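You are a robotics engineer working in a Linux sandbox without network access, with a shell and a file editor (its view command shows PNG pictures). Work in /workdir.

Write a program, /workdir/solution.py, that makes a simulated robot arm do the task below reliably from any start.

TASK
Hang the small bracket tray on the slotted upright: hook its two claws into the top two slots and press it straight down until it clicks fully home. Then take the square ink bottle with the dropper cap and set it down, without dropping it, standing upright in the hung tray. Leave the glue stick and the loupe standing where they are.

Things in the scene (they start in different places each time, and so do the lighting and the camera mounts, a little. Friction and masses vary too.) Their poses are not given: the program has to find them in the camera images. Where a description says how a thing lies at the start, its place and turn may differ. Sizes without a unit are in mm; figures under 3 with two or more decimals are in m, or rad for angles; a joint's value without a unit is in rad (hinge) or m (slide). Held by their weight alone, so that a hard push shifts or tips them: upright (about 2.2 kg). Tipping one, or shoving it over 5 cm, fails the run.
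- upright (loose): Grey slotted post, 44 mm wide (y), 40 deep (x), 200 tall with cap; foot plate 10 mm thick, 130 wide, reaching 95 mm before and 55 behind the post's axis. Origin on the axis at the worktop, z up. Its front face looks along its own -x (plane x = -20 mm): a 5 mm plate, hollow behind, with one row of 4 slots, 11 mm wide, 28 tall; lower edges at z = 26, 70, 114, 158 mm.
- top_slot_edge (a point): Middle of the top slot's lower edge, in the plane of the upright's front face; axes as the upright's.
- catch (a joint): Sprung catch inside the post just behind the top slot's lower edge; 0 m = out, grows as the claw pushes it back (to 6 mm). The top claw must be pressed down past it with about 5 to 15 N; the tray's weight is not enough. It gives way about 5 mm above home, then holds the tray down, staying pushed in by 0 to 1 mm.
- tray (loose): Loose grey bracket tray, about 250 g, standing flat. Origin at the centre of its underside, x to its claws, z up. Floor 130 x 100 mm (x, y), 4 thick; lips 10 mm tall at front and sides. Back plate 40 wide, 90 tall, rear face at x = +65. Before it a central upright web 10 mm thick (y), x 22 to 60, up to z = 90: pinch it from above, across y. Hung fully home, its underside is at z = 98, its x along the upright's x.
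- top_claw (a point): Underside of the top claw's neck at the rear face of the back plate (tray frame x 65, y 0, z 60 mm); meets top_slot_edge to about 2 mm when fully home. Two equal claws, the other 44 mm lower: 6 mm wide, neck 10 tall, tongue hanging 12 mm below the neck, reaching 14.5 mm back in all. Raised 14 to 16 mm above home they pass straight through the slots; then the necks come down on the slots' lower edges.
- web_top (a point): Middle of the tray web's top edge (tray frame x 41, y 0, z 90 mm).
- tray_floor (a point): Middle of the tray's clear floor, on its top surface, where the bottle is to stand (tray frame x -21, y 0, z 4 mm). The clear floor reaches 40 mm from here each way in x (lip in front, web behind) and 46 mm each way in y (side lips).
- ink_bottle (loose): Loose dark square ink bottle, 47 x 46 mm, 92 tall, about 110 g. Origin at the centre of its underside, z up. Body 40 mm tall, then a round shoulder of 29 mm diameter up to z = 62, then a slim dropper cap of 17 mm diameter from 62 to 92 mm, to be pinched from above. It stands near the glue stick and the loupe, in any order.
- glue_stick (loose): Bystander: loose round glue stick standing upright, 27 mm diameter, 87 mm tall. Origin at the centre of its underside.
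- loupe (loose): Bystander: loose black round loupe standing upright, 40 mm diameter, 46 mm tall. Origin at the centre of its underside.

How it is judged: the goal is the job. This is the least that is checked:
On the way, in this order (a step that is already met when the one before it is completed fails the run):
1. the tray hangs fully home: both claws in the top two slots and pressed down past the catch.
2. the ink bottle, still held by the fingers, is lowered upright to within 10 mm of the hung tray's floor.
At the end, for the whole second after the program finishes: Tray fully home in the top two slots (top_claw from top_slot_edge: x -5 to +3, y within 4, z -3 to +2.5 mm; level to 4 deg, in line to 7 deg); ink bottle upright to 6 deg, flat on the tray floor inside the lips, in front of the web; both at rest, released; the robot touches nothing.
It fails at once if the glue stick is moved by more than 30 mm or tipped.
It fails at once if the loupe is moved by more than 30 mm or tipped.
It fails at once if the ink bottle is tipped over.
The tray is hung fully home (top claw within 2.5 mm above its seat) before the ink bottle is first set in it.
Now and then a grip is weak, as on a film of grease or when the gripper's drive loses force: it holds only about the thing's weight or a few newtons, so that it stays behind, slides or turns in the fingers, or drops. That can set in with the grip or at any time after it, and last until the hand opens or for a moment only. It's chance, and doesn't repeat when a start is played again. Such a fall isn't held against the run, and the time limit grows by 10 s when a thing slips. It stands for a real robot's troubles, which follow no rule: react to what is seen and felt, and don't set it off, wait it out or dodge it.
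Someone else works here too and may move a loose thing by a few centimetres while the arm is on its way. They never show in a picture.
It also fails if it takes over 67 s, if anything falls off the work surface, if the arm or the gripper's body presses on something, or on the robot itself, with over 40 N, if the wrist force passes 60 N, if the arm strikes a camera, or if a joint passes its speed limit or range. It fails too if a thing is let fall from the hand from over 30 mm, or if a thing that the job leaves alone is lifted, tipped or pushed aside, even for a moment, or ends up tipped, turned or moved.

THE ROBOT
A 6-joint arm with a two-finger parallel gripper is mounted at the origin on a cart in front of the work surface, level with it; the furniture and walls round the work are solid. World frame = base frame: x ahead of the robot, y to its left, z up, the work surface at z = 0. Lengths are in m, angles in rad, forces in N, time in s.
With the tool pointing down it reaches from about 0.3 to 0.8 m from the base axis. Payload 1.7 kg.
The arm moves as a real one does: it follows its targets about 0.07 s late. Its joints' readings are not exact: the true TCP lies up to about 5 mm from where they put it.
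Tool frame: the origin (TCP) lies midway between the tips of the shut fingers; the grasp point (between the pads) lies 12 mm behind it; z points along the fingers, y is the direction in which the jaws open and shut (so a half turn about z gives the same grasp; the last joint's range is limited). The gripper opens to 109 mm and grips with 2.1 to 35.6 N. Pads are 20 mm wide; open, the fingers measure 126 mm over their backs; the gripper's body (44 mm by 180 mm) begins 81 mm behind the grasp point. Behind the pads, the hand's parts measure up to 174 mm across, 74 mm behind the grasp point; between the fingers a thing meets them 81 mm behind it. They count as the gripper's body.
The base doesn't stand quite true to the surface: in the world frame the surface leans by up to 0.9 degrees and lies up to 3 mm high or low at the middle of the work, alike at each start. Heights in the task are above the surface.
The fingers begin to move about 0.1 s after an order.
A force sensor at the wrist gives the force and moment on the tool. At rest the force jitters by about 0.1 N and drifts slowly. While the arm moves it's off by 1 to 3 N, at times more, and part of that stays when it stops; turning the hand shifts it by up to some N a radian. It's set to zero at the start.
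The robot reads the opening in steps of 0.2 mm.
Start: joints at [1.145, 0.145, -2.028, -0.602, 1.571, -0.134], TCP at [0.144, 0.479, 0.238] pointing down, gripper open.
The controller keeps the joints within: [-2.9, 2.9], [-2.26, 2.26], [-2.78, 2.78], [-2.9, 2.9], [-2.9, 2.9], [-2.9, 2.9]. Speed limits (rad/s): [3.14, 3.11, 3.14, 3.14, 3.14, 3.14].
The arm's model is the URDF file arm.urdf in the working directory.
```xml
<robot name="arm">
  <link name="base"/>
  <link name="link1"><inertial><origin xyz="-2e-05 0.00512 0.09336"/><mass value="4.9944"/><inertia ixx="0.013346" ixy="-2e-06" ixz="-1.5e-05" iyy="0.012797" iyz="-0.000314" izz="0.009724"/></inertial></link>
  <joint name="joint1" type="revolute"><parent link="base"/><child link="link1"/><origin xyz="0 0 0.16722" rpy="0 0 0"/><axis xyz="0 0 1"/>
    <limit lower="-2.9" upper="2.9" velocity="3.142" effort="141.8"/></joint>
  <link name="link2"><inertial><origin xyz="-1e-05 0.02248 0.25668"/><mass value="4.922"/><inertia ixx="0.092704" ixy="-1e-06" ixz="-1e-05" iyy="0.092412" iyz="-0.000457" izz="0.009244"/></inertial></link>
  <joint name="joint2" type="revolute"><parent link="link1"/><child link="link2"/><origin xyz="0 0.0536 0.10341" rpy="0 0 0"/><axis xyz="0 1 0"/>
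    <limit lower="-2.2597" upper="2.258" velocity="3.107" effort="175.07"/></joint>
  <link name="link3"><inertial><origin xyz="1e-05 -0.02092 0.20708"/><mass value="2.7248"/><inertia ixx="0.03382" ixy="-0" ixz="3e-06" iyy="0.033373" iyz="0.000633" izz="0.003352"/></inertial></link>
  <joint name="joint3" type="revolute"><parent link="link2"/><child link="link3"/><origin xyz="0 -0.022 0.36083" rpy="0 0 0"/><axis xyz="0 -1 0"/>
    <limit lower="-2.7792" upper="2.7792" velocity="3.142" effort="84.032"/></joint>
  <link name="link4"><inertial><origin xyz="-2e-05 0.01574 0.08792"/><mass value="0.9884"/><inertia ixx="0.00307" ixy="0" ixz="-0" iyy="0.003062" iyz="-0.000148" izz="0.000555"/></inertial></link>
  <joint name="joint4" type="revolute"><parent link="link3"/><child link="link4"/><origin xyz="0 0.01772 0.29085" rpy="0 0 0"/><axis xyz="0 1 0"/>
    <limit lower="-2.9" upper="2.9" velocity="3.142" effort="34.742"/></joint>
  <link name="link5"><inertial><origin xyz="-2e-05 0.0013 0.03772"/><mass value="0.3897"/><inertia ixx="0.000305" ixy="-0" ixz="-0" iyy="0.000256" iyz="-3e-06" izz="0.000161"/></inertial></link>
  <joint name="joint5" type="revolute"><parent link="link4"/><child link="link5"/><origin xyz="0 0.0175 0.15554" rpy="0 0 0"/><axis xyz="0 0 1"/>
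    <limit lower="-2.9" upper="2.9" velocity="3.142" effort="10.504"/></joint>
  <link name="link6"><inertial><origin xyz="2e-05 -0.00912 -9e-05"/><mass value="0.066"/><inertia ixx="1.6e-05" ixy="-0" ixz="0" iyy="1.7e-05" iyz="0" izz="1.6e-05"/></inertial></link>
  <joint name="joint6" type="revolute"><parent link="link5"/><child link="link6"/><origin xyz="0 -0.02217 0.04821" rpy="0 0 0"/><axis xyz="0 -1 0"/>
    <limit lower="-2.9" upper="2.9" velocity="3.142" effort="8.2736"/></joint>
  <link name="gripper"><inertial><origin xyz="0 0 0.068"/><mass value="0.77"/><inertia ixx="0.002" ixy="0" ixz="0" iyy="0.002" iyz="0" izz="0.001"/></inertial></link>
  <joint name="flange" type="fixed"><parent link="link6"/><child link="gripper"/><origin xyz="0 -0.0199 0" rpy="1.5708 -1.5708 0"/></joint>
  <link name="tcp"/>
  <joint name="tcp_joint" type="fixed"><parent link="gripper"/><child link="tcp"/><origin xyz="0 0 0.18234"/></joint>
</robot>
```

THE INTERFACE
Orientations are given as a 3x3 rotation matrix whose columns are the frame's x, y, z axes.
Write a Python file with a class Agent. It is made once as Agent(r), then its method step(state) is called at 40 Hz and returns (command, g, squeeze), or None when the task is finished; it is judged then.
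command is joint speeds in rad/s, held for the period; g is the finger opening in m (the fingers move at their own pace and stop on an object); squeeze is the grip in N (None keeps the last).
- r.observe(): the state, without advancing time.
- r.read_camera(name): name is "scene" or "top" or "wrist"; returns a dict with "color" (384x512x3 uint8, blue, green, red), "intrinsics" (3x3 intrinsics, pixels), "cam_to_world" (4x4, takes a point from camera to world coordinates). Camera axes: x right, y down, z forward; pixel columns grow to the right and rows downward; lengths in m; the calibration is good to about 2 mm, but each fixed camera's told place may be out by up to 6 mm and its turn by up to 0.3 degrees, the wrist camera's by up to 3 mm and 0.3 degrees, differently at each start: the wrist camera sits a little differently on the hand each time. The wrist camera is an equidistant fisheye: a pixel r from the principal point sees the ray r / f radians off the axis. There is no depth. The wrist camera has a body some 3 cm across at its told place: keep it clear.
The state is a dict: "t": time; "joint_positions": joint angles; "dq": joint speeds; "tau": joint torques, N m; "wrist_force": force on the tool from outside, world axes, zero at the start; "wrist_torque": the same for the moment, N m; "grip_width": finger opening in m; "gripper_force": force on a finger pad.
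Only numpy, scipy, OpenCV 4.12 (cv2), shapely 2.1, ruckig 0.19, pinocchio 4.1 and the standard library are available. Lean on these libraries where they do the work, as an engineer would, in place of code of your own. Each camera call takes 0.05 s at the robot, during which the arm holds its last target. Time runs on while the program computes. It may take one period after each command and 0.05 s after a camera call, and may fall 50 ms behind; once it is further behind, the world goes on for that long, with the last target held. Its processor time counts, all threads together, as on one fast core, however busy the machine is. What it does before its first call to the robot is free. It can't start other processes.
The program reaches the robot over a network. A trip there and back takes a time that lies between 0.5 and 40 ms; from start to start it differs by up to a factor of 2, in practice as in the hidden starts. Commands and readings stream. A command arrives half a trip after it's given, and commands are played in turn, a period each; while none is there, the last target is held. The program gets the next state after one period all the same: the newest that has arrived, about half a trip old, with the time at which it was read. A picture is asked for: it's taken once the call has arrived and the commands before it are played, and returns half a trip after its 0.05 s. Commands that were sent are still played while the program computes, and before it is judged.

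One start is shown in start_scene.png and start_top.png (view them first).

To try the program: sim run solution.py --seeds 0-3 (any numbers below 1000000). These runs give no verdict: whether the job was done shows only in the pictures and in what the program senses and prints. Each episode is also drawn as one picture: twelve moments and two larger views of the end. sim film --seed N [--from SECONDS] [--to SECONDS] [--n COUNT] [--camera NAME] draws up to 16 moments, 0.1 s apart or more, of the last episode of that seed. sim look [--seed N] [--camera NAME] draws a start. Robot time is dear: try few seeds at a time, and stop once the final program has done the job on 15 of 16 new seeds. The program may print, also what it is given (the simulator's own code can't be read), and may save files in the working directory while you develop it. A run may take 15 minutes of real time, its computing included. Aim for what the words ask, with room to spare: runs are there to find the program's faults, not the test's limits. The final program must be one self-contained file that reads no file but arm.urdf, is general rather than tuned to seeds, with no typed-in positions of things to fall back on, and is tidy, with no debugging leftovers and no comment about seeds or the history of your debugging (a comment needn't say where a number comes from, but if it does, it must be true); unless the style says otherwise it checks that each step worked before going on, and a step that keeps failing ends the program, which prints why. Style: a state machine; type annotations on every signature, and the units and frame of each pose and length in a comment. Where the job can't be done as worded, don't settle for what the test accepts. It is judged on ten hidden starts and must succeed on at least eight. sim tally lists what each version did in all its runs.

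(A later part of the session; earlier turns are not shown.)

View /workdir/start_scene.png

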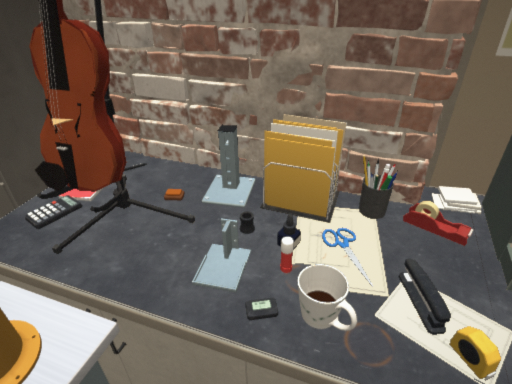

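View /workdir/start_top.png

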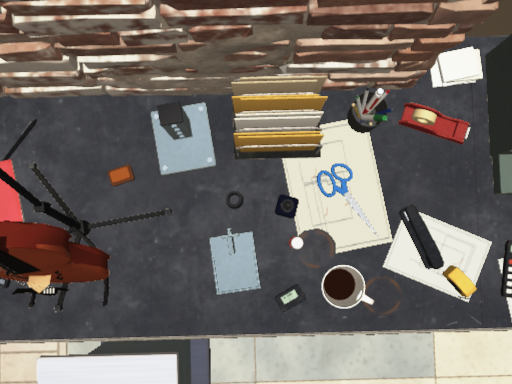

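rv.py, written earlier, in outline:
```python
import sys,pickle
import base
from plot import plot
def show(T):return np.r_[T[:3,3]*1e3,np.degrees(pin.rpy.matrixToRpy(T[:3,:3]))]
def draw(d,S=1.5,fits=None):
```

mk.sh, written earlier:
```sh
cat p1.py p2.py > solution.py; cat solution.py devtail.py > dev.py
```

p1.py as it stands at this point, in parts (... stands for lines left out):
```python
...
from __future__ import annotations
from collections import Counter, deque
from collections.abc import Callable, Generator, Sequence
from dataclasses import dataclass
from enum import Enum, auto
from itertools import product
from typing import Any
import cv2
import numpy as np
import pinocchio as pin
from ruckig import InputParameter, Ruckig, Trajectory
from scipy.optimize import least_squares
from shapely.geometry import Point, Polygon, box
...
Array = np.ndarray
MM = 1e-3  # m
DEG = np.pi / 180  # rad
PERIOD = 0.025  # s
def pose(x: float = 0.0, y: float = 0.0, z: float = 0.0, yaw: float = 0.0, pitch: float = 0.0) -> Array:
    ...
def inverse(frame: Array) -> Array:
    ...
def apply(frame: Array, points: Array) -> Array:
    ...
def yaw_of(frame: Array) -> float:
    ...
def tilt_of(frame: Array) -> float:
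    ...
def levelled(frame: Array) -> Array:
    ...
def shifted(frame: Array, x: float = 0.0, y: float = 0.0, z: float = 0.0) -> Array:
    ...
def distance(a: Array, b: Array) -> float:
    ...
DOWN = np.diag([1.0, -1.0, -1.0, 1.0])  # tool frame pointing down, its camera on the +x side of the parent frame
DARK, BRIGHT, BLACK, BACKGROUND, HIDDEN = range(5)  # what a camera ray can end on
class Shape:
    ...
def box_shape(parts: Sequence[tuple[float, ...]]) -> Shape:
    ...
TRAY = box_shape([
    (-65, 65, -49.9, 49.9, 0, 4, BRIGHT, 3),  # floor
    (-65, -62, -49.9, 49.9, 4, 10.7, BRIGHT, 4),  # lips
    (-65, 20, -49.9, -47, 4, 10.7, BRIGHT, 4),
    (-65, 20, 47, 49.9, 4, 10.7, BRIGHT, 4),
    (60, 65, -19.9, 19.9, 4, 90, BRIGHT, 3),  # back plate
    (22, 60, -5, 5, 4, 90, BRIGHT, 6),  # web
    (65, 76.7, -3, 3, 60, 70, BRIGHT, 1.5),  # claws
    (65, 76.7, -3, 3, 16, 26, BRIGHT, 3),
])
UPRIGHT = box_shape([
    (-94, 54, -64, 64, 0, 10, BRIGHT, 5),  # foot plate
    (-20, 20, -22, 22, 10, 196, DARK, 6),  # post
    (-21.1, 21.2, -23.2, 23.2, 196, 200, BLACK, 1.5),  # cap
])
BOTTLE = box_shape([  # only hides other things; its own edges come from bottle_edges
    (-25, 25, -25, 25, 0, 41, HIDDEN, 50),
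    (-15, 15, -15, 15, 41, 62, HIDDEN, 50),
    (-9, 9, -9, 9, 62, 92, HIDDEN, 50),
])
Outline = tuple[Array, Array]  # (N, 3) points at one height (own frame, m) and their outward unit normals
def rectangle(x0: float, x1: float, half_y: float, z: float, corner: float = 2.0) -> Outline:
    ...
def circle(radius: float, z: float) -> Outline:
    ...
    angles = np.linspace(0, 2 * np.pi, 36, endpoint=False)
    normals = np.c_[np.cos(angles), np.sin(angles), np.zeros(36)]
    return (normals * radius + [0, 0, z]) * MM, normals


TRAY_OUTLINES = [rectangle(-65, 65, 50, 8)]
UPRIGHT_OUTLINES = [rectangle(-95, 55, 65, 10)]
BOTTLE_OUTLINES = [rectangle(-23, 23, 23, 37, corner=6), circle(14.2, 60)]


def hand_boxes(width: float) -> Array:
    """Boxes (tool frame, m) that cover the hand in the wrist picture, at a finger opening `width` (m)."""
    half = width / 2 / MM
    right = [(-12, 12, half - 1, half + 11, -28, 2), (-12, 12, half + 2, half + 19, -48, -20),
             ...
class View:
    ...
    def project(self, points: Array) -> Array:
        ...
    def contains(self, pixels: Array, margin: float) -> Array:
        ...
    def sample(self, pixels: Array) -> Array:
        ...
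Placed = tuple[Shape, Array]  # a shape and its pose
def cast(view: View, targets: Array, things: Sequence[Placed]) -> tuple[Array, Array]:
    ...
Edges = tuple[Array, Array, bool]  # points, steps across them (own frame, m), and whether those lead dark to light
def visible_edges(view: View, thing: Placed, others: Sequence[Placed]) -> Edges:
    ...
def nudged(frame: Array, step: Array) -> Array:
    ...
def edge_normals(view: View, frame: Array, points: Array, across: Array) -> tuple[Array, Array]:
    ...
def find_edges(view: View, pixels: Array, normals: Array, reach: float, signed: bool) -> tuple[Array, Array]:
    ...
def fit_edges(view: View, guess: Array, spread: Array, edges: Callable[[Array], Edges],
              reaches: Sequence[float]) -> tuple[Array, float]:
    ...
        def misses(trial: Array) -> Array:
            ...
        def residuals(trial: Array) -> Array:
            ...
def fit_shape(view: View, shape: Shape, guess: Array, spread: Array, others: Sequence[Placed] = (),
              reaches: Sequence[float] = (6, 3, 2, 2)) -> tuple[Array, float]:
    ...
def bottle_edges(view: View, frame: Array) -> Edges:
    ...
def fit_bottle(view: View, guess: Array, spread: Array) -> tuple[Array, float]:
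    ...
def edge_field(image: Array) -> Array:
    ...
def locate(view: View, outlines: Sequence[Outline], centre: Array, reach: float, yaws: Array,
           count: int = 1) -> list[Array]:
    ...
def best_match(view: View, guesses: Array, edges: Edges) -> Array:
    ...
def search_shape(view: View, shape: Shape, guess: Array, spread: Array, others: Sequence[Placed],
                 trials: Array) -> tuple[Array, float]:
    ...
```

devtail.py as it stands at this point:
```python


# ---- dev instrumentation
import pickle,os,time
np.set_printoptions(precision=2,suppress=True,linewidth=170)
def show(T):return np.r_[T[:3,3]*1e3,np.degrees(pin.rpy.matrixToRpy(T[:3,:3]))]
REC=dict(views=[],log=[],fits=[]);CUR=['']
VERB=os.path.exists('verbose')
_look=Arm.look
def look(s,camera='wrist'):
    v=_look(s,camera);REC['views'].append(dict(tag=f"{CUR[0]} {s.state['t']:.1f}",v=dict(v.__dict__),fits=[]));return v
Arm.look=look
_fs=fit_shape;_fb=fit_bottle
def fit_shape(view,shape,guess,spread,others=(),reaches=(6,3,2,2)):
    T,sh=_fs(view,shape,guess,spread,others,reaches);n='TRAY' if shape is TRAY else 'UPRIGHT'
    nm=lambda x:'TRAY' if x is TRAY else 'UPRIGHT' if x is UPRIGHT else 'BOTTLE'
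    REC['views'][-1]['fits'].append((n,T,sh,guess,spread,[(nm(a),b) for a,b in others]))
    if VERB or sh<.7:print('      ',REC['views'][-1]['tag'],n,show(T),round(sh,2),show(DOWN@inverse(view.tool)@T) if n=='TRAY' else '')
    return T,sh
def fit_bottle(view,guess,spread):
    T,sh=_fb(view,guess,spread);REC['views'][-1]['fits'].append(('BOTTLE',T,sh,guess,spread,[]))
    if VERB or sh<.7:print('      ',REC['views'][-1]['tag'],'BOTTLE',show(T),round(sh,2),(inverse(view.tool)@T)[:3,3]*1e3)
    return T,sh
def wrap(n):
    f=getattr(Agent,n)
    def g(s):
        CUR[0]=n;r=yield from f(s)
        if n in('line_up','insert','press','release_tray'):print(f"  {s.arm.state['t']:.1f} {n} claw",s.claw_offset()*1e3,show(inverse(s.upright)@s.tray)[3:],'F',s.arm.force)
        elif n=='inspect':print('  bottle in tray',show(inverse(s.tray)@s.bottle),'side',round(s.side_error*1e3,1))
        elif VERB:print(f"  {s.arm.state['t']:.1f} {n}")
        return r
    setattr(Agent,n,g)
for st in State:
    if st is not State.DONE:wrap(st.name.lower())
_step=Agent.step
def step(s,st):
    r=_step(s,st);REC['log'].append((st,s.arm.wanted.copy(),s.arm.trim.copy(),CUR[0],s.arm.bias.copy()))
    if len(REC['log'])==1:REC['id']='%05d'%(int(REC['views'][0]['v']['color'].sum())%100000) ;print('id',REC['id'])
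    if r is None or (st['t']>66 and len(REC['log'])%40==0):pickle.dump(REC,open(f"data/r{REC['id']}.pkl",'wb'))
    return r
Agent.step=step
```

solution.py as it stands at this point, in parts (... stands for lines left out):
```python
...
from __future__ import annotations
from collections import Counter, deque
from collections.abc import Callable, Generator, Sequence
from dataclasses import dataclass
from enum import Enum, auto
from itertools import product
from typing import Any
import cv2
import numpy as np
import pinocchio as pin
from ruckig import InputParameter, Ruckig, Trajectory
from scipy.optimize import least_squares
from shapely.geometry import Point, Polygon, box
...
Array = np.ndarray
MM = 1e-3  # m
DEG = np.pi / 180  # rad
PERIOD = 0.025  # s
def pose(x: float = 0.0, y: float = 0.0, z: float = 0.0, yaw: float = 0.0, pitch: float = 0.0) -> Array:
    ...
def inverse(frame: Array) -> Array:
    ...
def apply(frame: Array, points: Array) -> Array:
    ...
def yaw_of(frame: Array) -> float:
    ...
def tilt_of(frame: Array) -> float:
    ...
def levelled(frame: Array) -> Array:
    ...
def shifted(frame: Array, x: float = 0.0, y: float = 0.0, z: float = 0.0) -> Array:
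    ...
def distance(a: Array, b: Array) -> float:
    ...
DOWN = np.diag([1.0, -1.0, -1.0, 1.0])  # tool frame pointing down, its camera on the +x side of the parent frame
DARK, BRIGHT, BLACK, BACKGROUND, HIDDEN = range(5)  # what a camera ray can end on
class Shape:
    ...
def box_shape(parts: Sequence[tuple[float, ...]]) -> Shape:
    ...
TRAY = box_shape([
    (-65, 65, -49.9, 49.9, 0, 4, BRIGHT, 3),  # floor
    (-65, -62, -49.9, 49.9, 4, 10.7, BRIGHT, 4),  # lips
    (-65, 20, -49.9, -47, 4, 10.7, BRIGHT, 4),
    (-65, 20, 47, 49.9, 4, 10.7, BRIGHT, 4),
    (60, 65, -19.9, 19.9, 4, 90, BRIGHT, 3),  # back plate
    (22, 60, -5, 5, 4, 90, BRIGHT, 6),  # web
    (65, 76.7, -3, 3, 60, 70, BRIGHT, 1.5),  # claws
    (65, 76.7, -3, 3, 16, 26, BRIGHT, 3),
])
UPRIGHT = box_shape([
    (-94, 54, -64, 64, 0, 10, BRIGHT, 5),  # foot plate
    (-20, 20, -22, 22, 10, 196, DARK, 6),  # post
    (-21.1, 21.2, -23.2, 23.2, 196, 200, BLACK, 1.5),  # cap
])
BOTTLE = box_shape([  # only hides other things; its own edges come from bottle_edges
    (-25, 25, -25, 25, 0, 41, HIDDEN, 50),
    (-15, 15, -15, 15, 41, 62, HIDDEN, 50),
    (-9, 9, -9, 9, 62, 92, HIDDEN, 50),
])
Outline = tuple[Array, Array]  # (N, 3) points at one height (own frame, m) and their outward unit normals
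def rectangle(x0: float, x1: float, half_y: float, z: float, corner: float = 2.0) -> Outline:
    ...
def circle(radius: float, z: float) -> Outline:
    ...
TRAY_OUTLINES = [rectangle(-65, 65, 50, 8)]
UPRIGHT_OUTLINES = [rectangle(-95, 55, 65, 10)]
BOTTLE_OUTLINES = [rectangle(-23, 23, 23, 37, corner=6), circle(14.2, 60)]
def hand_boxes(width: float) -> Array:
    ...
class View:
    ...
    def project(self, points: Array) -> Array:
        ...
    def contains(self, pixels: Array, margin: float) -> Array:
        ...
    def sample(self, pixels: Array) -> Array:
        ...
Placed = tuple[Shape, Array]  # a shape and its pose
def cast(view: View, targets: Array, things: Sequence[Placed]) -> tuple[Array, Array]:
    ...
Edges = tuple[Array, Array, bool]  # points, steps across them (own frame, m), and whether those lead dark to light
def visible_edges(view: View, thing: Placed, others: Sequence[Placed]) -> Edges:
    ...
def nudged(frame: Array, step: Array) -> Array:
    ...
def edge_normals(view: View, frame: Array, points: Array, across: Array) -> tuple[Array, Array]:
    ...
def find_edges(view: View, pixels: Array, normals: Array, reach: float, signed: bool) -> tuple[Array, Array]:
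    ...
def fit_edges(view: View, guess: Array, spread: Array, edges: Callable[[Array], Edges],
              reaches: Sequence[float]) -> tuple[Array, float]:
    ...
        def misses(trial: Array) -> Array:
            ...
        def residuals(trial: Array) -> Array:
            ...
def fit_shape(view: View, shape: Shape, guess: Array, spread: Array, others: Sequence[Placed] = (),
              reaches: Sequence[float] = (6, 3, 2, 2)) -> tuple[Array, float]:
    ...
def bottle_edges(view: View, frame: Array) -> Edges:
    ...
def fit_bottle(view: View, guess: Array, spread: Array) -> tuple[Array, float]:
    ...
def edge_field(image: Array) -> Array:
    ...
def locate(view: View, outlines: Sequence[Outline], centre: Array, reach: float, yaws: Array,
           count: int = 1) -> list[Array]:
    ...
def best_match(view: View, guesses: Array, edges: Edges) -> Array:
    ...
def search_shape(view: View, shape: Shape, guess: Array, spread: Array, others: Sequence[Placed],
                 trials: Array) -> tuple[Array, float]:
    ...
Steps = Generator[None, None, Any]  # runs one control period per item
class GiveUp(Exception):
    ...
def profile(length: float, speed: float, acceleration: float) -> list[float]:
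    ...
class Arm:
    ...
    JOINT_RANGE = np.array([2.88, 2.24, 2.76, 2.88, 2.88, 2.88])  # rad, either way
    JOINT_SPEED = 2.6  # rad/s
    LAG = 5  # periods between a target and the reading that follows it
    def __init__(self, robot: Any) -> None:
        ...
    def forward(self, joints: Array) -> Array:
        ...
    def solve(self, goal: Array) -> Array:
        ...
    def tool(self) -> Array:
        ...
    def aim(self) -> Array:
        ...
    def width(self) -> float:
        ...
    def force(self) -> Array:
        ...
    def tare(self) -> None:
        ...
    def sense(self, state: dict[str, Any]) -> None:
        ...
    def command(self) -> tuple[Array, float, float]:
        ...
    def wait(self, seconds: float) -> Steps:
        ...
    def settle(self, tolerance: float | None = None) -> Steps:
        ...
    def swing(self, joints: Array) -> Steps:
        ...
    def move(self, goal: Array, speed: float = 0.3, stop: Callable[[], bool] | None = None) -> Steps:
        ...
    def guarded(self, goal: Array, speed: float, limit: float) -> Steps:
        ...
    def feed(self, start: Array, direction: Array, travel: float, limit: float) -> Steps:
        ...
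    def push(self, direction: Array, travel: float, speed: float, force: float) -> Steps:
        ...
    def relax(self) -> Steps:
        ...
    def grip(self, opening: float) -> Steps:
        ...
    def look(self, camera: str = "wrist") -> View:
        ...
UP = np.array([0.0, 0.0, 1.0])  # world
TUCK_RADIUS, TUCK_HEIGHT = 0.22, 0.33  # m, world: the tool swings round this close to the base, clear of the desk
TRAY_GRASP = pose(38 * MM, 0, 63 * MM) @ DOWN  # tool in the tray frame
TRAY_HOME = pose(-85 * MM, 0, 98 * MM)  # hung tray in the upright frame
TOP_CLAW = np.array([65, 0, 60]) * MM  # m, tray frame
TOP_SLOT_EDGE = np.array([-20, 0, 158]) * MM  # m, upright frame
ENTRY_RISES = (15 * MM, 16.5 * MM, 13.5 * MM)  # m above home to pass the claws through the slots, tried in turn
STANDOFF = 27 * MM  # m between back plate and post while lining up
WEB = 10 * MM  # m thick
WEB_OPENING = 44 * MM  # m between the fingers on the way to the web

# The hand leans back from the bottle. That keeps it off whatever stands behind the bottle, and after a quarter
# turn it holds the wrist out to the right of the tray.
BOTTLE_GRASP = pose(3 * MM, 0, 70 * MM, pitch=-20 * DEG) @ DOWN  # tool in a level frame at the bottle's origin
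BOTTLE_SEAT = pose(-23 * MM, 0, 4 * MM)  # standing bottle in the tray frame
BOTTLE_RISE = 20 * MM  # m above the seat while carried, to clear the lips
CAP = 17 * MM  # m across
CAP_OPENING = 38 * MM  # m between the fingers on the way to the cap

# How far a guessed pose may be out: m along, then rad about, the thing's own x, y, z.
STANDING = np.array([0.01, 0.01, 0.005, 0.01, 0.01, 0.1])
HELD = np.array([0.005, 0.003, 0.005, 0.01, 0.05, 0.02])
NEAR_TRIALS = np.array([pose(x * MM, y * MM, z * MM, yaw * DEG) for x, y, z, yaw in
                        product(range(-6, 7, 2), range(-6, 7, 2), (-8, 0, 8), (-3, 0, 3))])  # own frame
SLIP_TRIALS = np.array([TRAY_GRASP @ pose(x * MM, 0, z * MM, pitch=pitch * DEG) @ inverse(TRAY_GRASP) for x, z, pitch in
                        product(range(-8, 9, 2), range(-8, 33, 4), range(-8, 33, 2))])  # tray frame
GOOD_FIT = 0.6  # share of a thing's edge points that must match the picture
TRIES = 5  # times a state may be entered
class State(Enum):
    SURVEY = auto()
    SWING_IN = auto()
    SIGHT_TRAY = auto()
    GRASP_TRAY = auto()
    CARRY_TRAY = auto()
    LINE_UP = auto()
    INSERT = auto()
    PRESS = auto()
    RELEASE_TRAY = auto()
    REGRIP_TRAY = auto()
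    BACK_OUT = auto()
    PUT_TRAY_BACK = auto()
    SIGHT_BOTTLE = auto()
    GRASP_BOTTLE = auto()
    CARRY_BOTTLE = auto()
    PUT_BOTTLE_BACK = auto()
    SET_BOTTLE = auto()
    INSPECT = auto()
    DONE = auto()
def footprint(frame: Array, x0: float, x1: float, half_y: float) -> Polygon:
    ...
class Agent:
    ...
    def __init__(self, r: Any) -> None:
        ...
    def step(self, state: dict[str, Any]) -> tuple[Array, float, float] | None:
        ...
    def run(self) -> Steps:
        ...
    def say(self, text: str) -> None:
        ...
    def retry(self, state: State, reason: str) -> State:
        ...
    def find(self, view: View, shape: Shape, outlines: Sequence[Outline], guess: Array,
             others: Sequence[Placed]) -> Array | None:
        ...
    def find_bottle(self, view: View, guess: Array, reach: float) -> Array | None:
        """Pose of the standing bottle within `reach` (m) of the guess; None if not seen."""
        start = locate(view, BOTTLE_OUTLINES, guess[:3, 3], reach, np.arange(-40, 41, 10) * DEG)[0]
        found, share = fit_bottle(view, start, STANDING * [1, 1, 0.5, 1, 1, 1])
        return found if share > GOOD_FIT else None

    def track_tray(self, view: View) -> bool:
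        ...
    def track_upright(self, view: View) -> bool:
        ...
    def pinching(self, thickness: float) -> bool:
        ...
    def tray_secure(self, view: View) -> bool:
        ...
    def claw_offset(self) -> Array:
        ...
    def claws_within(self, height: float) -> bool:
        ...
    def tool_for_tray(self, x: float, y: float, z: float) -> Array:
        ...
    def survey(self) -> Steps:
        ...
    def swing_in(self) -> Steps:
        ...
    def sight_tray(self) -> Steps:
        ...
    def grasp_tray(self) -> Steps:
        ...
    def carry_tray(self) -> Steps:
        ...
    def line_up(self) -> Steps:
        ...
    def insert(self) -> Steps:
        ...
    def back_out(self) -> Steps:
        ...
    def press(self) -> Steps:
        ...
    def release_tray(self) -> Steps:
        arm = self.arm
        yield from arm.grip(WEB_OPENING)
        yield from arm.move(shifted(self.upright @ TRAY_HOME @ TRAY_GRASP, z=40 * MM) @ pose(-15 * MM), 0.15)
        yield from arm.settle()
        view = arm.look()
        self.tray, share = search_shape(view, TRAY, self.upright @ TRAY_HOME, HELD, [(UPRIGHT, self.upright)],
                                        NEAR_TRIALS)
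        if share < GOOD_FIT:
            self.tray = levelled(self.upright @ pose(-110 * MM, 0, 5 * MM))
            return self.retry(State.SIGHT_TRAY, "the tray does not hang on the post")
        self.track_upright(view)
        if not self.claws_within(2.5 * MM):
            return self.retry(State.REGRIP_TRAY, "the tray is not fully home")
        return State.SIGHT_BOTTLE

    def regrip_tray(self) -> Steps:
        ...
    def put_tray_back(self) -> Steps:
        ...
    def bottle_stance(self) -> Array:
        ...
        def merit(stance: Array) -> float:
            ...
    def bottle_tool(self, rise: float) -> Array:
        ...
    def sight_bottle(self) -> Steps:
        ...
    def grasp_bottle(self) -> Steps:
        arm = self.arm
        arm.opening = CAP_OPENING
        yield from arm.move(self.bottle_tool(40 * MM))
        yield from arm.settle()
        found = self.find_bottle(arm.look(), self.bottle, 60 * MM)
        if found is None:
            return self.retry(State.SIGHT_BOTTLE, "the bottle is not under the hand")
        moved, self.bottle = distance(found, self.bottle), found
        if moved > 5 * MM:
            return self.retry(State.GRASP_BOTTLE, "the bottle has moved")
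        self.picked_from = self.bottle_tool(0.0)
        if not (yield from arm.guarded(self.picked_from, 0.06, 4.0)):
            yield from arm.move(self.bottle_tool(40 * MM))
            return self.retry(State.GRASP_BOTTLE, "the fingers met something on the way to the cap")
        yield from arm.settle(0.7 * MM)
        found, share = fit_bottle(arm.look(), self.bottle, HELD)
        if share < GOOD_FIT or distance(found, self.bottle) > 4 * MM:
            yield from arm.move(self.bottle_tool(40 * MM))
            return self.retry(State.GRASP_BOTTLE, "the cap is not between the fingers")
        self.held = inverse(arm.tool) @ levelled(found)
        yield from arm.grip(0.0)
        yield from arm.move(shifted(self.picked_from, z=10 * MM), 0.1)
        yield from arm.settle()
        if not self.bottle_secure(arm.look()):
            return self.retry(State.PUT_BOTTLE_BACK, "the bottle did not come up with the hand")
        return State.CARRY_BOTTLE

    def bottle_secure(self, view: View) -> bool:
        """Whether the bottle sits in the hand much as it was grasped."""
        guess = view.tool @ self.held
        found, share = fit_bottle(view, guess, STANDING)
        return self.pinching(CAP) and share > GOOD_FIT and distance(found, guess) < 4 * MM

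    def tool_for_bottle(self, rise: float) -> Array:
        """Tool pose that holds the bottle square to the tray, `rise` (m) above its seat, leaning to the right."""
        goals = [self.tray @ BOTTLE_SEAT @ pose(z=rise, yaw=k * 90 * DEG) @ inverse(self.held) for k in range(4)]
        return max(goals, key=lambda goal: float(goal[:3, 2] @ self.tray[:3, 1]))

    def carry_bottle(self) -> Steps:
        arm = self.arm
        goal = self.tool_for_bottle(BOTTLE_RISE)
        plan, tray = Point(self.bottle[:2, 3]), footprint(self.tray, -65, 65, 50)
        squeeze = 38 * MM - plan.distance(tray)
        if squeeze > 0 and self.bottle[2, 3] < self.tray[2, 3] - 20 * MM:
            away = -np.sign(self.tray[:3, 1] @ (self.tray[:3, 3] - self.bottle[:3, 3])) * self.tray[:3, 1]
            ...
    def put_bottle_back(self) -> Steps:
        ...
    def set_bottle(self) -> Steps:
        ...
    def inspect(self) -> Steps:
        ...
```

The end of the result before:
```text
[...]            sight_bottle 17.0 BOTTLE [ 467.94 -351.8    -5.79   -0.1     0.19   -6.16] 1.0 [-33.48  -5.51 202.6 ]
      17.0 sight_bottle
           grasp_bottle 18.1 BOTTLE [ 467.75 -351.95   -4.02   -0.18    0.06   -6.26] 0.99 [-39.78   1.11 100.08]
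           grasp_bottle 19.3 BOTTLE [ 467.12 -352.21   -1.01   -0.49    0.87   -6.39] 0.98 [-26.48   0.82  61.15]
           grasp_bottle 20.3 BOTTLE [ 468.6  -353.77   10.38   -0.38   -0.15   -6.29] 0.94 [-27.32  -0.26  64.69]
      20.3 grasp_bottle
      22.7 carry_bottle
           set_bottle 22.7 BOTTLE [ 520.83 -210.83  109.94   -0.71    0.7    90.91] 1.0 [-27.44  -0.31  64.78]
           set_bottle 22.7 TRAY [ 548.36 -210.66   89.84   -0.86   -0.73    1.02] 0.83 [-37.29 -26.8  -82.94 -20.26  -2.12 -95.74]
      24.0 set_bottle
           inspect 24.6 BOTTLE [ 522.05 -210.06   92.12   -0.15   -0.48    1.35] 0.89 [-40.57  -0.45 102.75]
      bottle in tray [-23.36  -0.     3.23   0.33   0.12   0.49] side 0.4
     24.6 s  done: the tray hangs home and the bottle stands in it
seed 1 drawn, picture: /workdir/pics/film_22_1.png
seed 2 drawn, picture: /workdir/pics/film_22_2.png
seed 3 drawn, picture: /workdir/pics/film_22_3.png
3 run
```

```bash
cd /workdir; cat > cal3.py <<'E'
from rv import *
ims=[]
for id in('96789','52568','84699','73823'):
    R=pickle.load(open(f'data/r{id}.pkl','rb'))
    V=[d for d in R['views'] if d['fits'] and d['fits'][0][0]=='BOTTLE']
    for d in V[:4]+V[-2:]:
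        v=View(**d['v']);T=d['fits'][0][1];c=v.project(apply(T,np.array([0,0,.04]))).astype(int)
        S=2.4;im=cv2.resize((255*(v.color/255)**.6).astype('u1'),None,fx=S,fy=S,interpolation=cv2.INTER_CUBIC)
        p,a,sg=bottle_edges(v,T);px,nn=edge_normals(v,T,p,a);o,f=find_edges(v,px,nn,2,sg)
        for q,oo,ff in zip(px,o,f):cv2.circle(im,tuple(np.round((q+.5)*S-.5).astype(int)),1,(0,200,0) if ff and abs(oo)<1 else (0,0,255),-1)
        x,y=(c*S).astype(int);ims.append(im[y-150:y+150,x-150:x+150])
        mm=o*np.linalg.norm(apply(T,p)-v.camera[:3,3],axis=1)/351*1e3;circ=p[:,2]>.05
        print(d['tag'],show(T)[2],'circle',np.median(mm[circ&f]).round(2),[np.median(mm[m]).round(2) if m.sum()>3 else None for m in [(~circ)&f&(a@e>5e-4) for e in np.array([[1,0,0],[-1,0,0],[0,1,0],[0,-1,0]])]])
grid(ims,6)
E
python3 cal3.py
```

View /workdir/pics/a.png

```text
sight_bottle 16.8 -8.39322933845167 circle 0.23 [np.float64(-0.32), np.float64(0.02), np.float64(0.03), np.float64(-0.09)]
grasp_bottle 17.8 -6.741523101252495 circle 0.3 [np.float64(-0.02), np.float64(0.0), np.float64(-0.02), None]
grasp_bottle 18.9 -2.8167281033508713 circle 0.04 [np.float64(0.03), None, None, None]
grasp_bottle 19.6 -5.9516099837414 circle 0.27 [np.float64(-0.17), np.float64(-0.08), np.float64(-0.03), None]
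set_bottle 28.0 109.17608566063613 circle 0.11 [np.float64(-0.03), None, None, np.float64(-0.04)]
inspect 30.3 91.06403496054988 circle 0.31 [None, np.float64(-0.13), np.float64(-0.04), np.float64(-0.01)]
sight_bottle 17.2 -7.928620589659438 circle 0.36 [np.float64(-0.15), np.float64(0.04), np.float64(-0.04), np.float64(-0.02)]
grasp_bottle 18.2 -6.869684426889493 circle 0.24 [np.float64(-0.06), np.float64(0.01), np.float64(-0.07), np.float64(-0.02)]
grasp_bottle 19.3 -5.583217885221201 circle 0.18 [np.float64(-0.08), np.float64(-0.25), np.float64(-0.23), np.float64(-0.09)]
grasp_bottle 20.2 9.682913723615332 circle 0.15 [np.float64(-0.03), None, None, np.float64(-0.01)]
set_bottle 22.3 110.15930309391507 circle 0.15 [np.float64(-0.04), None, None, np.float64(-0.05)]
inspect 24.7 90.13052279654048 circle 0.27 [np.float64(-0.06), np.float64(-0.17), np.float64(-0.02), np.float64(0.02)]
sight_bottle 17.0 -5.793063275099991 circle 0.21 [np.float64(-0.2), np.float64(-0.07), np.float64(-0.06), np.float64(-0.01)]
grasp_bottle 18.1 -4.020458339031873 circle 0.25 [np.float64(-0.01), np.float64(-0.01), np.float64(-0.02), None]
grasp_bottle 19.3 -1.0103910491072463 circle 0.05 [np.float64(-0.02), None, np.float64(-0.2), None]
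grasp_bottle 20.3 10.38028354762177 circle 0.15 [np.float64(-0.03), None, None, np.float64(-0.01)]
set_bottle 22.7 109.93601817035135 circle 0.13 [np.float64(-0.04), None, None, np.float64(-0.1)]
inspect 24.6 92.12085555016053 circle 0.43 [None, np.float64(-0.1), np.float64(-0.05), np.float64(-0.03)]
sight_bottle 25.5 -11.772374917077311 circle 0.54 [np.float64(-0.01), np.float64(0.15), np.float64(-0.16), np.float64(0.03)]
grasp_bottle 27.0 -10.563868896211899 circle 0.52 [np.float64(0.17), np.float64(0.17), np.float64(0.16), np.float64(0.07)]
grasp_bottle 28.0 -8.368024671282056 circle 0.48 [np.float64(0.13), np.float64(0.07), np.float64(0.1), np.float64(0.01)]
grasp_bottle 28.9 3.9916571873483835 circle 0.34 [np.float64(0.18), None, np.float64(0.14), None]
set_bottle 31.8 111.63858728623792 circle 0.24 [np.float64(0.19), None, np.float64(0.16), None]
inspect 34.2 88.37659243211063 circle 0.47 [np.float64(0.16), np.float64(0.08), np.float64(0.13), np.float64(0.13)]
```

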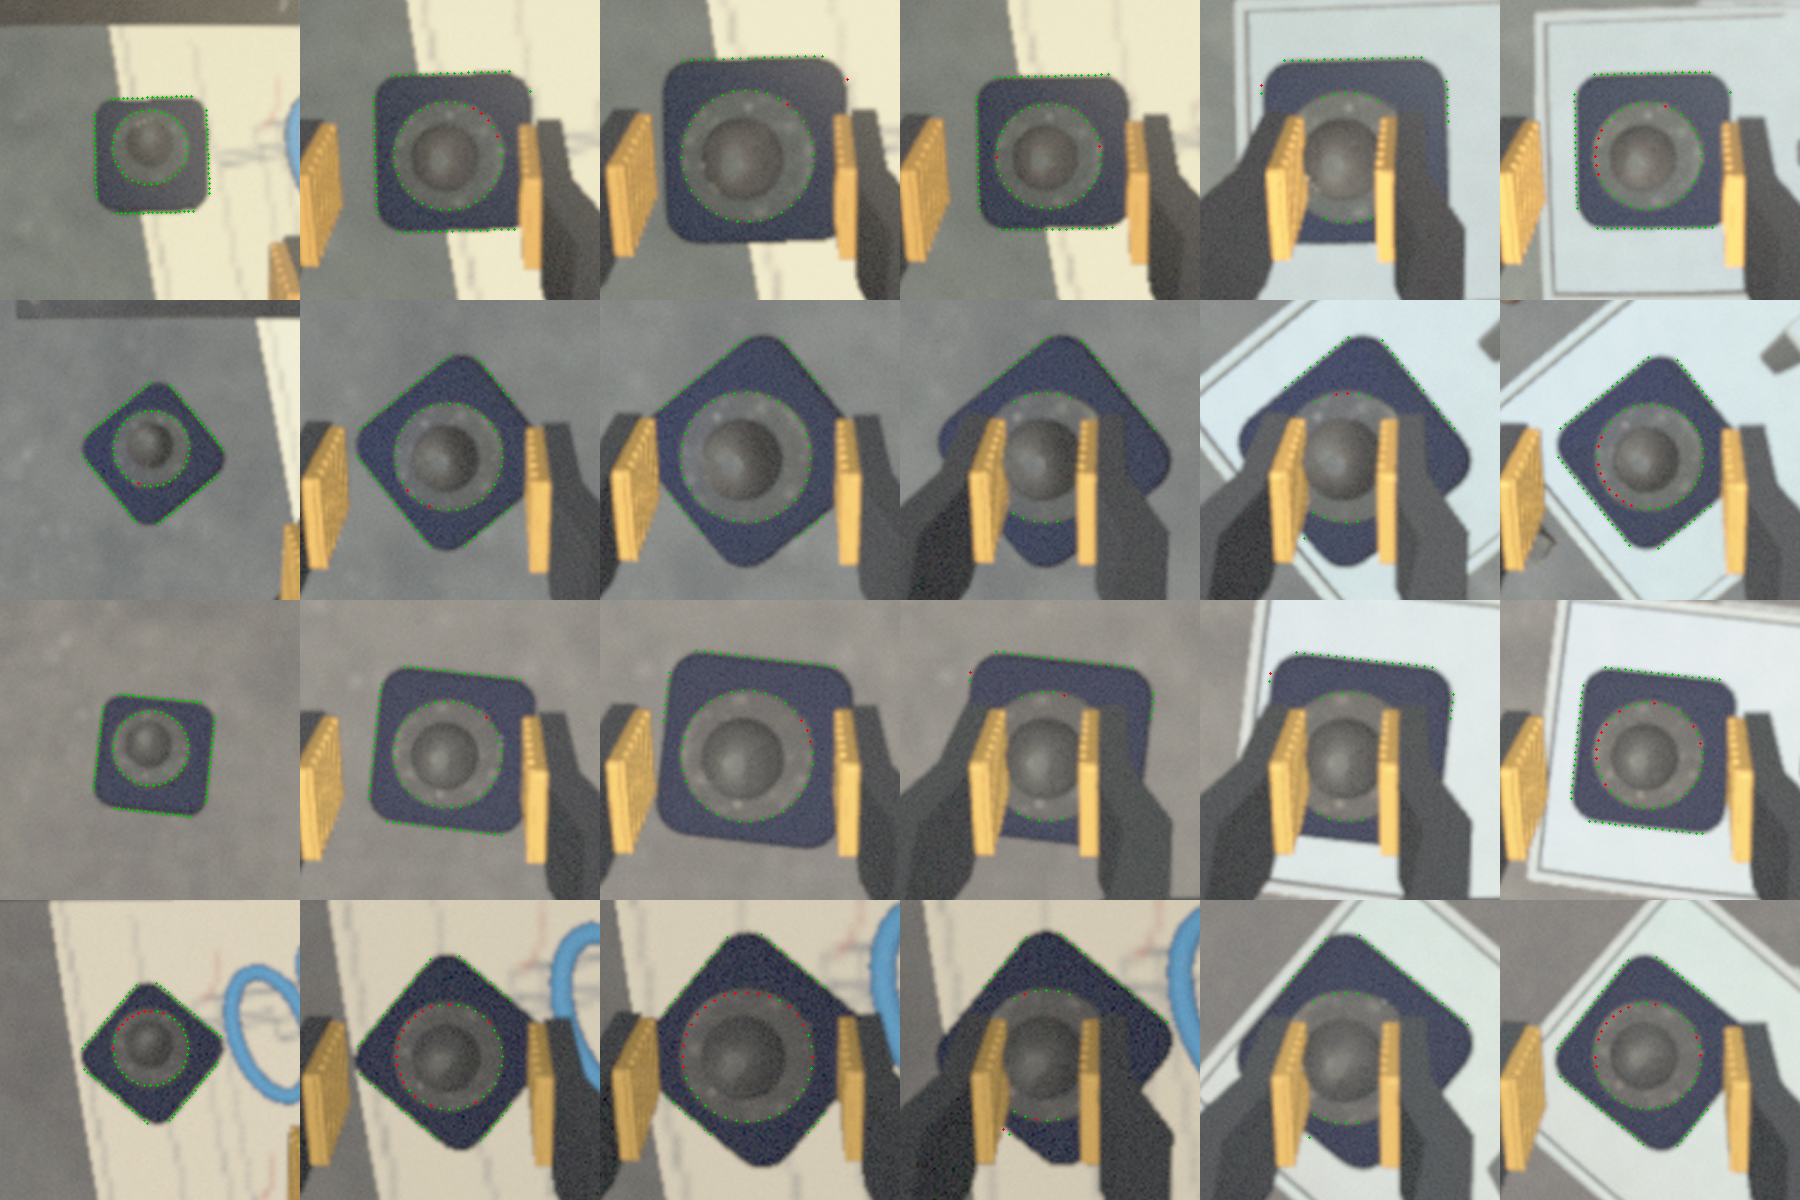

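```bash
cd /workdir; cat > ed.py <<'E'
def sub(s,a,b):
    assert a in s,a
    return s.replace(a,b)
def between(s,a,b,new):
    i=s.index(a);j=s.index(b,i) if b else len(s);return s[:i]+new+s[j:]
E
python3 - <<'E'
from ed import *
s=open('p1.py').read()
s=sub(s,"circle(14.2, 60)","circle(14.6, 60)")
open('p1.py','w').write(s)
s=open('p2.py').read()
s=sub(s,"BOTTLE_RISE = 20 * MM  # m above the seat while carried, to clear the lips","BOTTLE_RISE = 28 * MM  # m above the seat while carried: clears the lips even if the bottle slides in the fingers")
s=sub(s,"fit_bottle(arm.look(), self.bottle, HELD)","fit_bottle(arm.look(), self.bottle, BOTTLE_STANDING)")
s=sub(s,"STANDING * [1, 1, 0.5, 1, 1, 1]","BOTTLE_STANDING")
s=sub(s,"HELD = np.array","BOTTLE_STANDING = np.array([0.01, 0.01, 0.001, 0.005, 0.005, 0.1])\nHELD = np.array")
s=sub(s,"shifted(self.picked_from, z=10 * MM), 0.1","shifted(self.picked_from, z=12 * MM), 0.1")
s=between(s,"    def bottle_secure","    def tool_for_bottle",'''    def bottle_secure(self, view: View) -> bool:
        """Whether the bottle sits in the hand much as it was grasped. Follows it if it has slid."""
        guess = view.tool @ self.held
        found, share = max((fit_bottle(view, shifted(guess, z=-slide * MM), STANDING) for slide in (0, 12)),
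                           key=lambda fit: fit[1])
        if not (self.pinching(CAP) and share > GOOD_FIT):
            return False
        if distance(found, guess) > 5 * MM:
            self.held = inverse(view.tool) @ levelled(found)
            return False
        return True

''')
s=sub(s,"self.claws_within(2.5 * MM)","self.claws_within(1.5 * MM)")
open('p2.py','w').write(s)
s=open('devtail.py').read()
s=sub(s,"if n in('line_up','insert','press','release_tray')","if n in('insert','release_tray')")
s=sub(s,"if VERB or sh<.7:print('      ',REC['views'][-1]['tag'],'BOTTLE'","if VERB or sh<.7 or spread is STANDING:print('      ',REC['views'][-1]['tag'],'BOTTLE'")
open('devtail.py','w').write(s)
E
rm verbose; sh mk.sh; sim run dev.py --seeds 4-11
```

```text
seed 4: ran (31.5 s, 0.13 s of it while the program computed)
  peaks (forces smoothed over 0.04 s; joint_speed as a share of its limit): {'wrist_N': 26.18, 'joint_speed': 0.6}
  printed:
    id 85965
      7.6 s  the tray did not come up with the hand; going to PUT_TRAY_BACK
      17.7 insert claw [-1.43  0.19 15.13] [-0.06  0.16 -0.1 ] F [-5.19  1.3   1.13]
      20.6 release_tray claw [-1.82  0.49 -0.33] [-0.31 -1.18  0.11] F [ 0.26 -0.08  2.54]
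           grasp_bottle 25.2 BOTTLE [ 479.02 -451.87    4.43   -0.4     0.05   36.36] 1.0 [-27.74   0.12  65.77]
           grasp_bottle 25.2 BOTTLE [ 479.23 -451.84    3.05   -0.54   -0.11   36.4 ] 1.0 [-28.02   0.08  67.14]
           set_bottle 27.5 BOTTLE [ 507.97 -170.28  117.9    -0.95    0.63   78.4 ] 1.0 [-27.4    0.21  64.98]
           set_bottle 27.5 BOTTLE [ 508.12 -170.14  116.42   -1.1     0.5    78.44] 1.0 [-27.71   0.17  66.44]
      bottle in tray [-22.15  -0.13   3.39   0.46   0.61   0.5 ] side 0.4
     30.1 s  done: the tray hangs home and the bottle stands in it
seed 5: ran (31.94 s, 0.16 s of it while the program computed)
  peaks (forces smoothed over 0.04 s; joint_speed as a share of its limit): {'wrist_N': 24.6, 'joint_speed': 0.6}
  printed:
    id 21587
      7.7 s  the tray did not come up with the hand; going to PUT_TRAY_BACK
      17.9 insert claw [-1.54  0.19 15.44] [ 0.03  0.2  -0.15] F [-4.09  0.48  0.17]
      20.8 release_tray claw [-2.11  0.39 -1.3 ] [-0.23 -1.3   0.13] F [ 0.22 -0.1   1.88]
           grasp_bottle 25.6 BOTTLE [ 482.43 -448.69    7.78   -0.45    0.1    29.91] 1.0 [-26.84   1.07  64.9 ]
           grasp_bottle 25.6 BOTTLE [ 482.64 -448.64    6.66   -0.58   -0.07   29.72] 1.0 [-27.03   1.02  66.02]
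           set_bottle 27.9 BOTTLE [ 542.3  -169.71  119.42   -1.15    0.64   84.14] 1.0 [-26.4    1.11  63.64]
           set_bottle 27.9 BOTTLE [ 542.43 -169.56  118.11   -1.27    0.48   84.17] 1.0 [-26.65   1.09  64.94]
      bottle in tray [-21.89   0.44   3.68   0.46   0.73   1.12] side 1.1
     30.6 s  done: the tray hangs home and the bottle stands in it
seed 6: ran (25.77 s, 0.14 s of it while the program computed)
  peaks (forces smoothed over 0.04 s; joint_speed as a share of its limit): {'wrist_N': 24.33, 'joint_speed': 0.6}
  printed:
    id 30812
      12.0 insert claw [-1.53  0.29 15.23] [-0.03  0.29 -0.15] F [-4.48  0.18  0.6 ]
      14.9 release_tray claw [-2.01  0.11 -0.87] [-0.28 -1.24  0.17] F [ 0.06 -0.22  2.11]
           grasp_bottle 19.4 BOTTLE [ 542.54 -354.17   10.63   -0.38   -0.19   -7.  ] 0.94 [-27.9    0.91  65.39]
           grasp_bottle 19.4 BOTTLE [ 542.72 -354.16    8.49   -0.38   -0.34   -6.97] 1.0 [-28.47   0.89  67.45]
           set_bottle 21.8 BOTTLE [ 531.07 -193.68  119.06   -0.85    0.36   85.55] 1.0 [-27.91   1.02  66.21]
           set_bottle 21.8 BOTTLE [ 531.09 -193.58  117.58   -0.87    0.27   85.62] 1.0 [-28.3    1.02  67.64]
      bottle in tray [-22.19  -1.02   3.27   0.34   0.67   0.4 ] side 1.2
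     24.4 s  done: the tray hangs home and the bottle stands in it
seed 7: ran (26.54 s, 0.16 s of it while the program computed)
  peaks (forces smoothed over 0.04 s; joint_speed as a share of its limit): {'wrist_N': 25.0, 'joint_speed': 0.6}
  printed:
    id 65434
      12.3 insert claw [-1.53  0.31 15.12] [ 0.03  0.17 -0.08] F [-4.09  0.57  1.08]
      15.3 release_tray claw [-1.99  0.45 -0.68] [-0.34 -1.26  0.07] F [ 0.15 -0.23  2.33]
           grasp_bottle 19.9 BOTTLE [ 494.52 -442.74   10.47   -0.45   -0.1     8.02] 1.0 [-26.46  -0.7   63.19]
           grasp_bottle 19.9 BOTTLE [ 494.71 -442.71    9.08   -0.5    -0.26    7.96] 1.0 [-26.77  -0.74  64.56]
           set_bottle 22.2 BOTTLE [ 531.35 -178.51  121.58   -0.84    0.76   81.94] 1.0 [-26.34  -0.48  63.33]
           set_bottle 22.2 BOTTLE [ 531.41 -178.34  120.2    -0.88    0.57   81.92] 0.97 [-26.63  -0.49  64.69]
      bottle in tray [-21.69  -0.15   3.07   0.55   0.62   0.27] side -0.4
     25.2 s  done: the tray hangs home and the bottle stands in it
seed 8: ran (23.95 s, 0.27 s of it while the program computed)
  peaks (forces smoothed over 0.04 s; joint_speed as a share of its limit): {'wrist_N': 23.98, 'joint_speed': 0.6}; upsets: ['tray was moved 16 mm at 4.1 s']
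  printed:
    id 83560
           sight_tray 4.6 TRAY [ 348.17 -273.96   -4.87    0.46    0.08   -9.71] 0.45 [  14.22   19.48 -153.75    0.32   -0.08   -1.7 ]
           sight_tray 4.6 TRAY [ 293.26 -258.75    0.31    0.1    -0.09   -9.23] 0.22 [ -42.28   26.91 -148.75   -0.04   -0.25   -1.22]
      12.4 insert claw [-1.7  -0.03 15.12] [-0.03  0.18 -0.11] F [-4.12 -0.44  0.7 ]
      15.3 release_tray claw [-2.06  0.1  -2.94] [-0.46 -1.08  0.25] F [-0.01  0.19  2.43]
           grasp_bottle 20.2 BOTTLE [ 433.01 -409.56    9.89   -0.16   -0.56  -42.3 ] 0.97 [-27.47  -0.88  65.38]
           grasp_bottle 20.2 BOTTLE [ 433.22 -409.48    8.26   -0.03   -0.69  -42.12] 0.97 [-27.84  -0.98  66.98]
     22.6 s  stopped in CARRY_BOTTLE: the tool cannot reach [ 0.52 -0.18  0.19] m
seed 9: ran (25.79 s, 0.35 s of it while the program computed)
  peaks (forces smoothed over 0.04 s; joint_speed as a share of its limit): {'wrist_N': 24.73, 'joint_speed': 0.6}; upsets: ['tray was moved 22 mm at 4.1 s']
  printed:
    id 82566
           sight_tray 4.8 TRAY [ 444.26 -234.25    0.85   -0.      0.     15.53] 0.06 [  12.22    6.05 -148.07   -0.15   -0.11    3.54]
           sight_tray 4.8 TRAY [ 445.41 -242.47   -6.86   -0.21    0.05   11.2 ] 0.2 [  11.65   -2.24 -155.76   -0.34   -0.07   -0.79]
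      12.4 insert claw [-1.44  0.01 15.65] [-0.09  0.15 -0.02] F [-3.89 -0.33  1.07]
      15.4 release_tray claw [-1.74  0.58 -1.66] [-0.45 -1.1   0.12] F [-0.17 -0.03  2.37]
           grasp_bottle 19.8 BOTTLE [ 534.86 -319.27   10.25   -0.56   -0.15   39.02] 1.0 [-27.77   1.47  65.17]
           grasp_bottle 19.8 BOTTLE [ 535.03 -319.25    9.19   -0.71   -0.27   38.98] 1.0 [-27.97   1.44  66.23]
           set_bottle 21.9 BOTTLE [ 540.05 -193.83  117.53   -0.88    0.57   96.28] 1.0 [-27.99   1.43  65.56]
           set_bottle 21.9 BOTTLE [ 540.15 -193.66  116.12   -1.04    0.45   96.32] 1.0 [-28.28   1.39  66.94]
      bottle in tray [-22.56  -1.06   3.61   0.57   0.79   0.69] side 1.6
     24.4 s  done: the tray hangs home and the bottle stands in it
seed 10: ran (26.97 s, 0.13 s of it while the program computed)
  peaks (forces smoothed over 0.04 s; joint_speed as a share of its limit): {'wrist_N': 29.12, 'joint_speed': 0.6}
  printed:
    id 32910
      12.6 insert claw [-1.34  0.05 15.02] [ 0.04 -0.57  0.02] F [-4.29  0.89  1.14]
           press 14.5 TRAY [ 522.88 -191.59   79.86   -0.24   -0.95  -10.38] 0.0 [-37.39   1.84 -63.54   0.28  -0.9    0.08]
      15.9 release_tray claw [-1.88  0.31 -1.85] [-0.28 -0.99  0.15] F [ 0.12 -0.26  2.69]
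           grasp_bottle 20.6 BOTTLE [ 430.28 -400.77    7.56   -0.37   -0.52  -10.25] 1.0 [-27.44  -2.04  65.27]
           grasp_bottle 20.6 BOTTLE [ 430.39 -400.76    6.12   -0.34   -0.66  -10.07] 1.0 [-27.83  -2.06  66.66]
           set_bottle 23.0 BOTTLE [ 497.83 -187.81  116.82   -0.73    0.3    79.48] 1.0 [-27.89  -2.04  66.2 ]
           set_bottle 23.0 BOTTLE [ 497.84 -187.72  115.63   -0.72    0.18   79.5 ] 1.0 [-28.19  -2.04  67.35]
      bottle in tray [-22.24  -0.8    3.     0.32   0.5   -0.02] side -1.6
     25.6 s  done: the tray hangs home and the bottle stands in it
seed 11: ran (27.6 s, 0.13 s of it while the program computed)
  peaks (forces smoothed over 0.04 s; joint_speed as a share of its limit): {'wrist_N': 23.39, 'joint_speed': 0.6}
  printed:
    id 63142
      12.8 insert claw [-1.49  0.23 15.  ] [-0.07  0.23 -0.08] F [-3.82  0.93  0.28]
           press 14.4 UPRIGHT [ 659.61 -185.15   -9.03   -0.34    0.03  -13.57] 0.58 
      15.7 release_tray claw [-2.    0.89 -1.41] [-0.47 -1.    0.2 ] F [0.06 0.09 2.55]
           grasp_bottle 20.8 BOTTLE [ 404.85 -504.78    8.16   -0.5    -0.51  -35.15] 1.0 [-26.79   1.29  64.5 ]
           grasp_bottle 20.8 BOTTLE [ 404.98 -504.72    7.07   -0.45   -0.63  -35.06] 0.98 [-27.04   1.22  65.57]
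           set_bottle 23.4 BOTTLE [ 555.5  -158.85  118.32   -0.76    0.71   77.85] 1.0 [-26.28   1.05  64.37]
           set_bottle 23.4 BOTTLE [ 555.41 -158.78  117.37   -0.71    0.61   77.89] 1.0 [-26.5    0.99  65.3 ]
     24.0 s  the tray has moved; going to SET_BOTTLE
           set_bottle 24.0 BOTTLE [ 561.45 -159.38  107.4    -0.65    0.75   77.8 ] 1.0 [-26.58   1.28  64.6 ]
           set_bottle 24.0 BOTTLE [ 561.35 -159.32  106.56   -0.61    0.66   77.79] 1.0 [-26.77   1.21  65.42]
     24.5 s  the tray has moved; going to SET_BOTTLE
           set_bottle 24.5 BOTTLE [ 562.46 -158.49  103.19   -1.1     0.83   77.82] 1.0 [-26.6    1.27  64.7 ]
           set_bottle 24.5 BOTTLE [ 562.38 -158.43  102.41   -1.05    0.73   77.82] 1.0 [-26.77   1.22  65.47]
           inspect 26.2 BOTTLE [ 561.6  -159.51   74.32   -0.06    0.03  -11.7 ] 0.54 [-41.55   0.38 104.34]
     26.2 s  stopped in INSPECT: the bottle is not standing in the tray
seed 4 drawn, picture: /workdir/pics/film_30_4.png
seed 5 drawn, picture: /workdir/pics/film_30_5.png
seed 6 drawn, picture: /workdir/pics/film_30_6.png
seed 7 drawn, picture: /workdir/pics/film_30_7.png
seed 8 drawn, picture: /workdir/pics/film_30_8.png
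seed 9 drawn, picture: /workdir/pics/film_30_9.png
seed 10 drawn, picture: /workdir/pics/film_30_10.png
seed 11 drawn, picture: /workdir/pics/film_30_11.png
8 run
```

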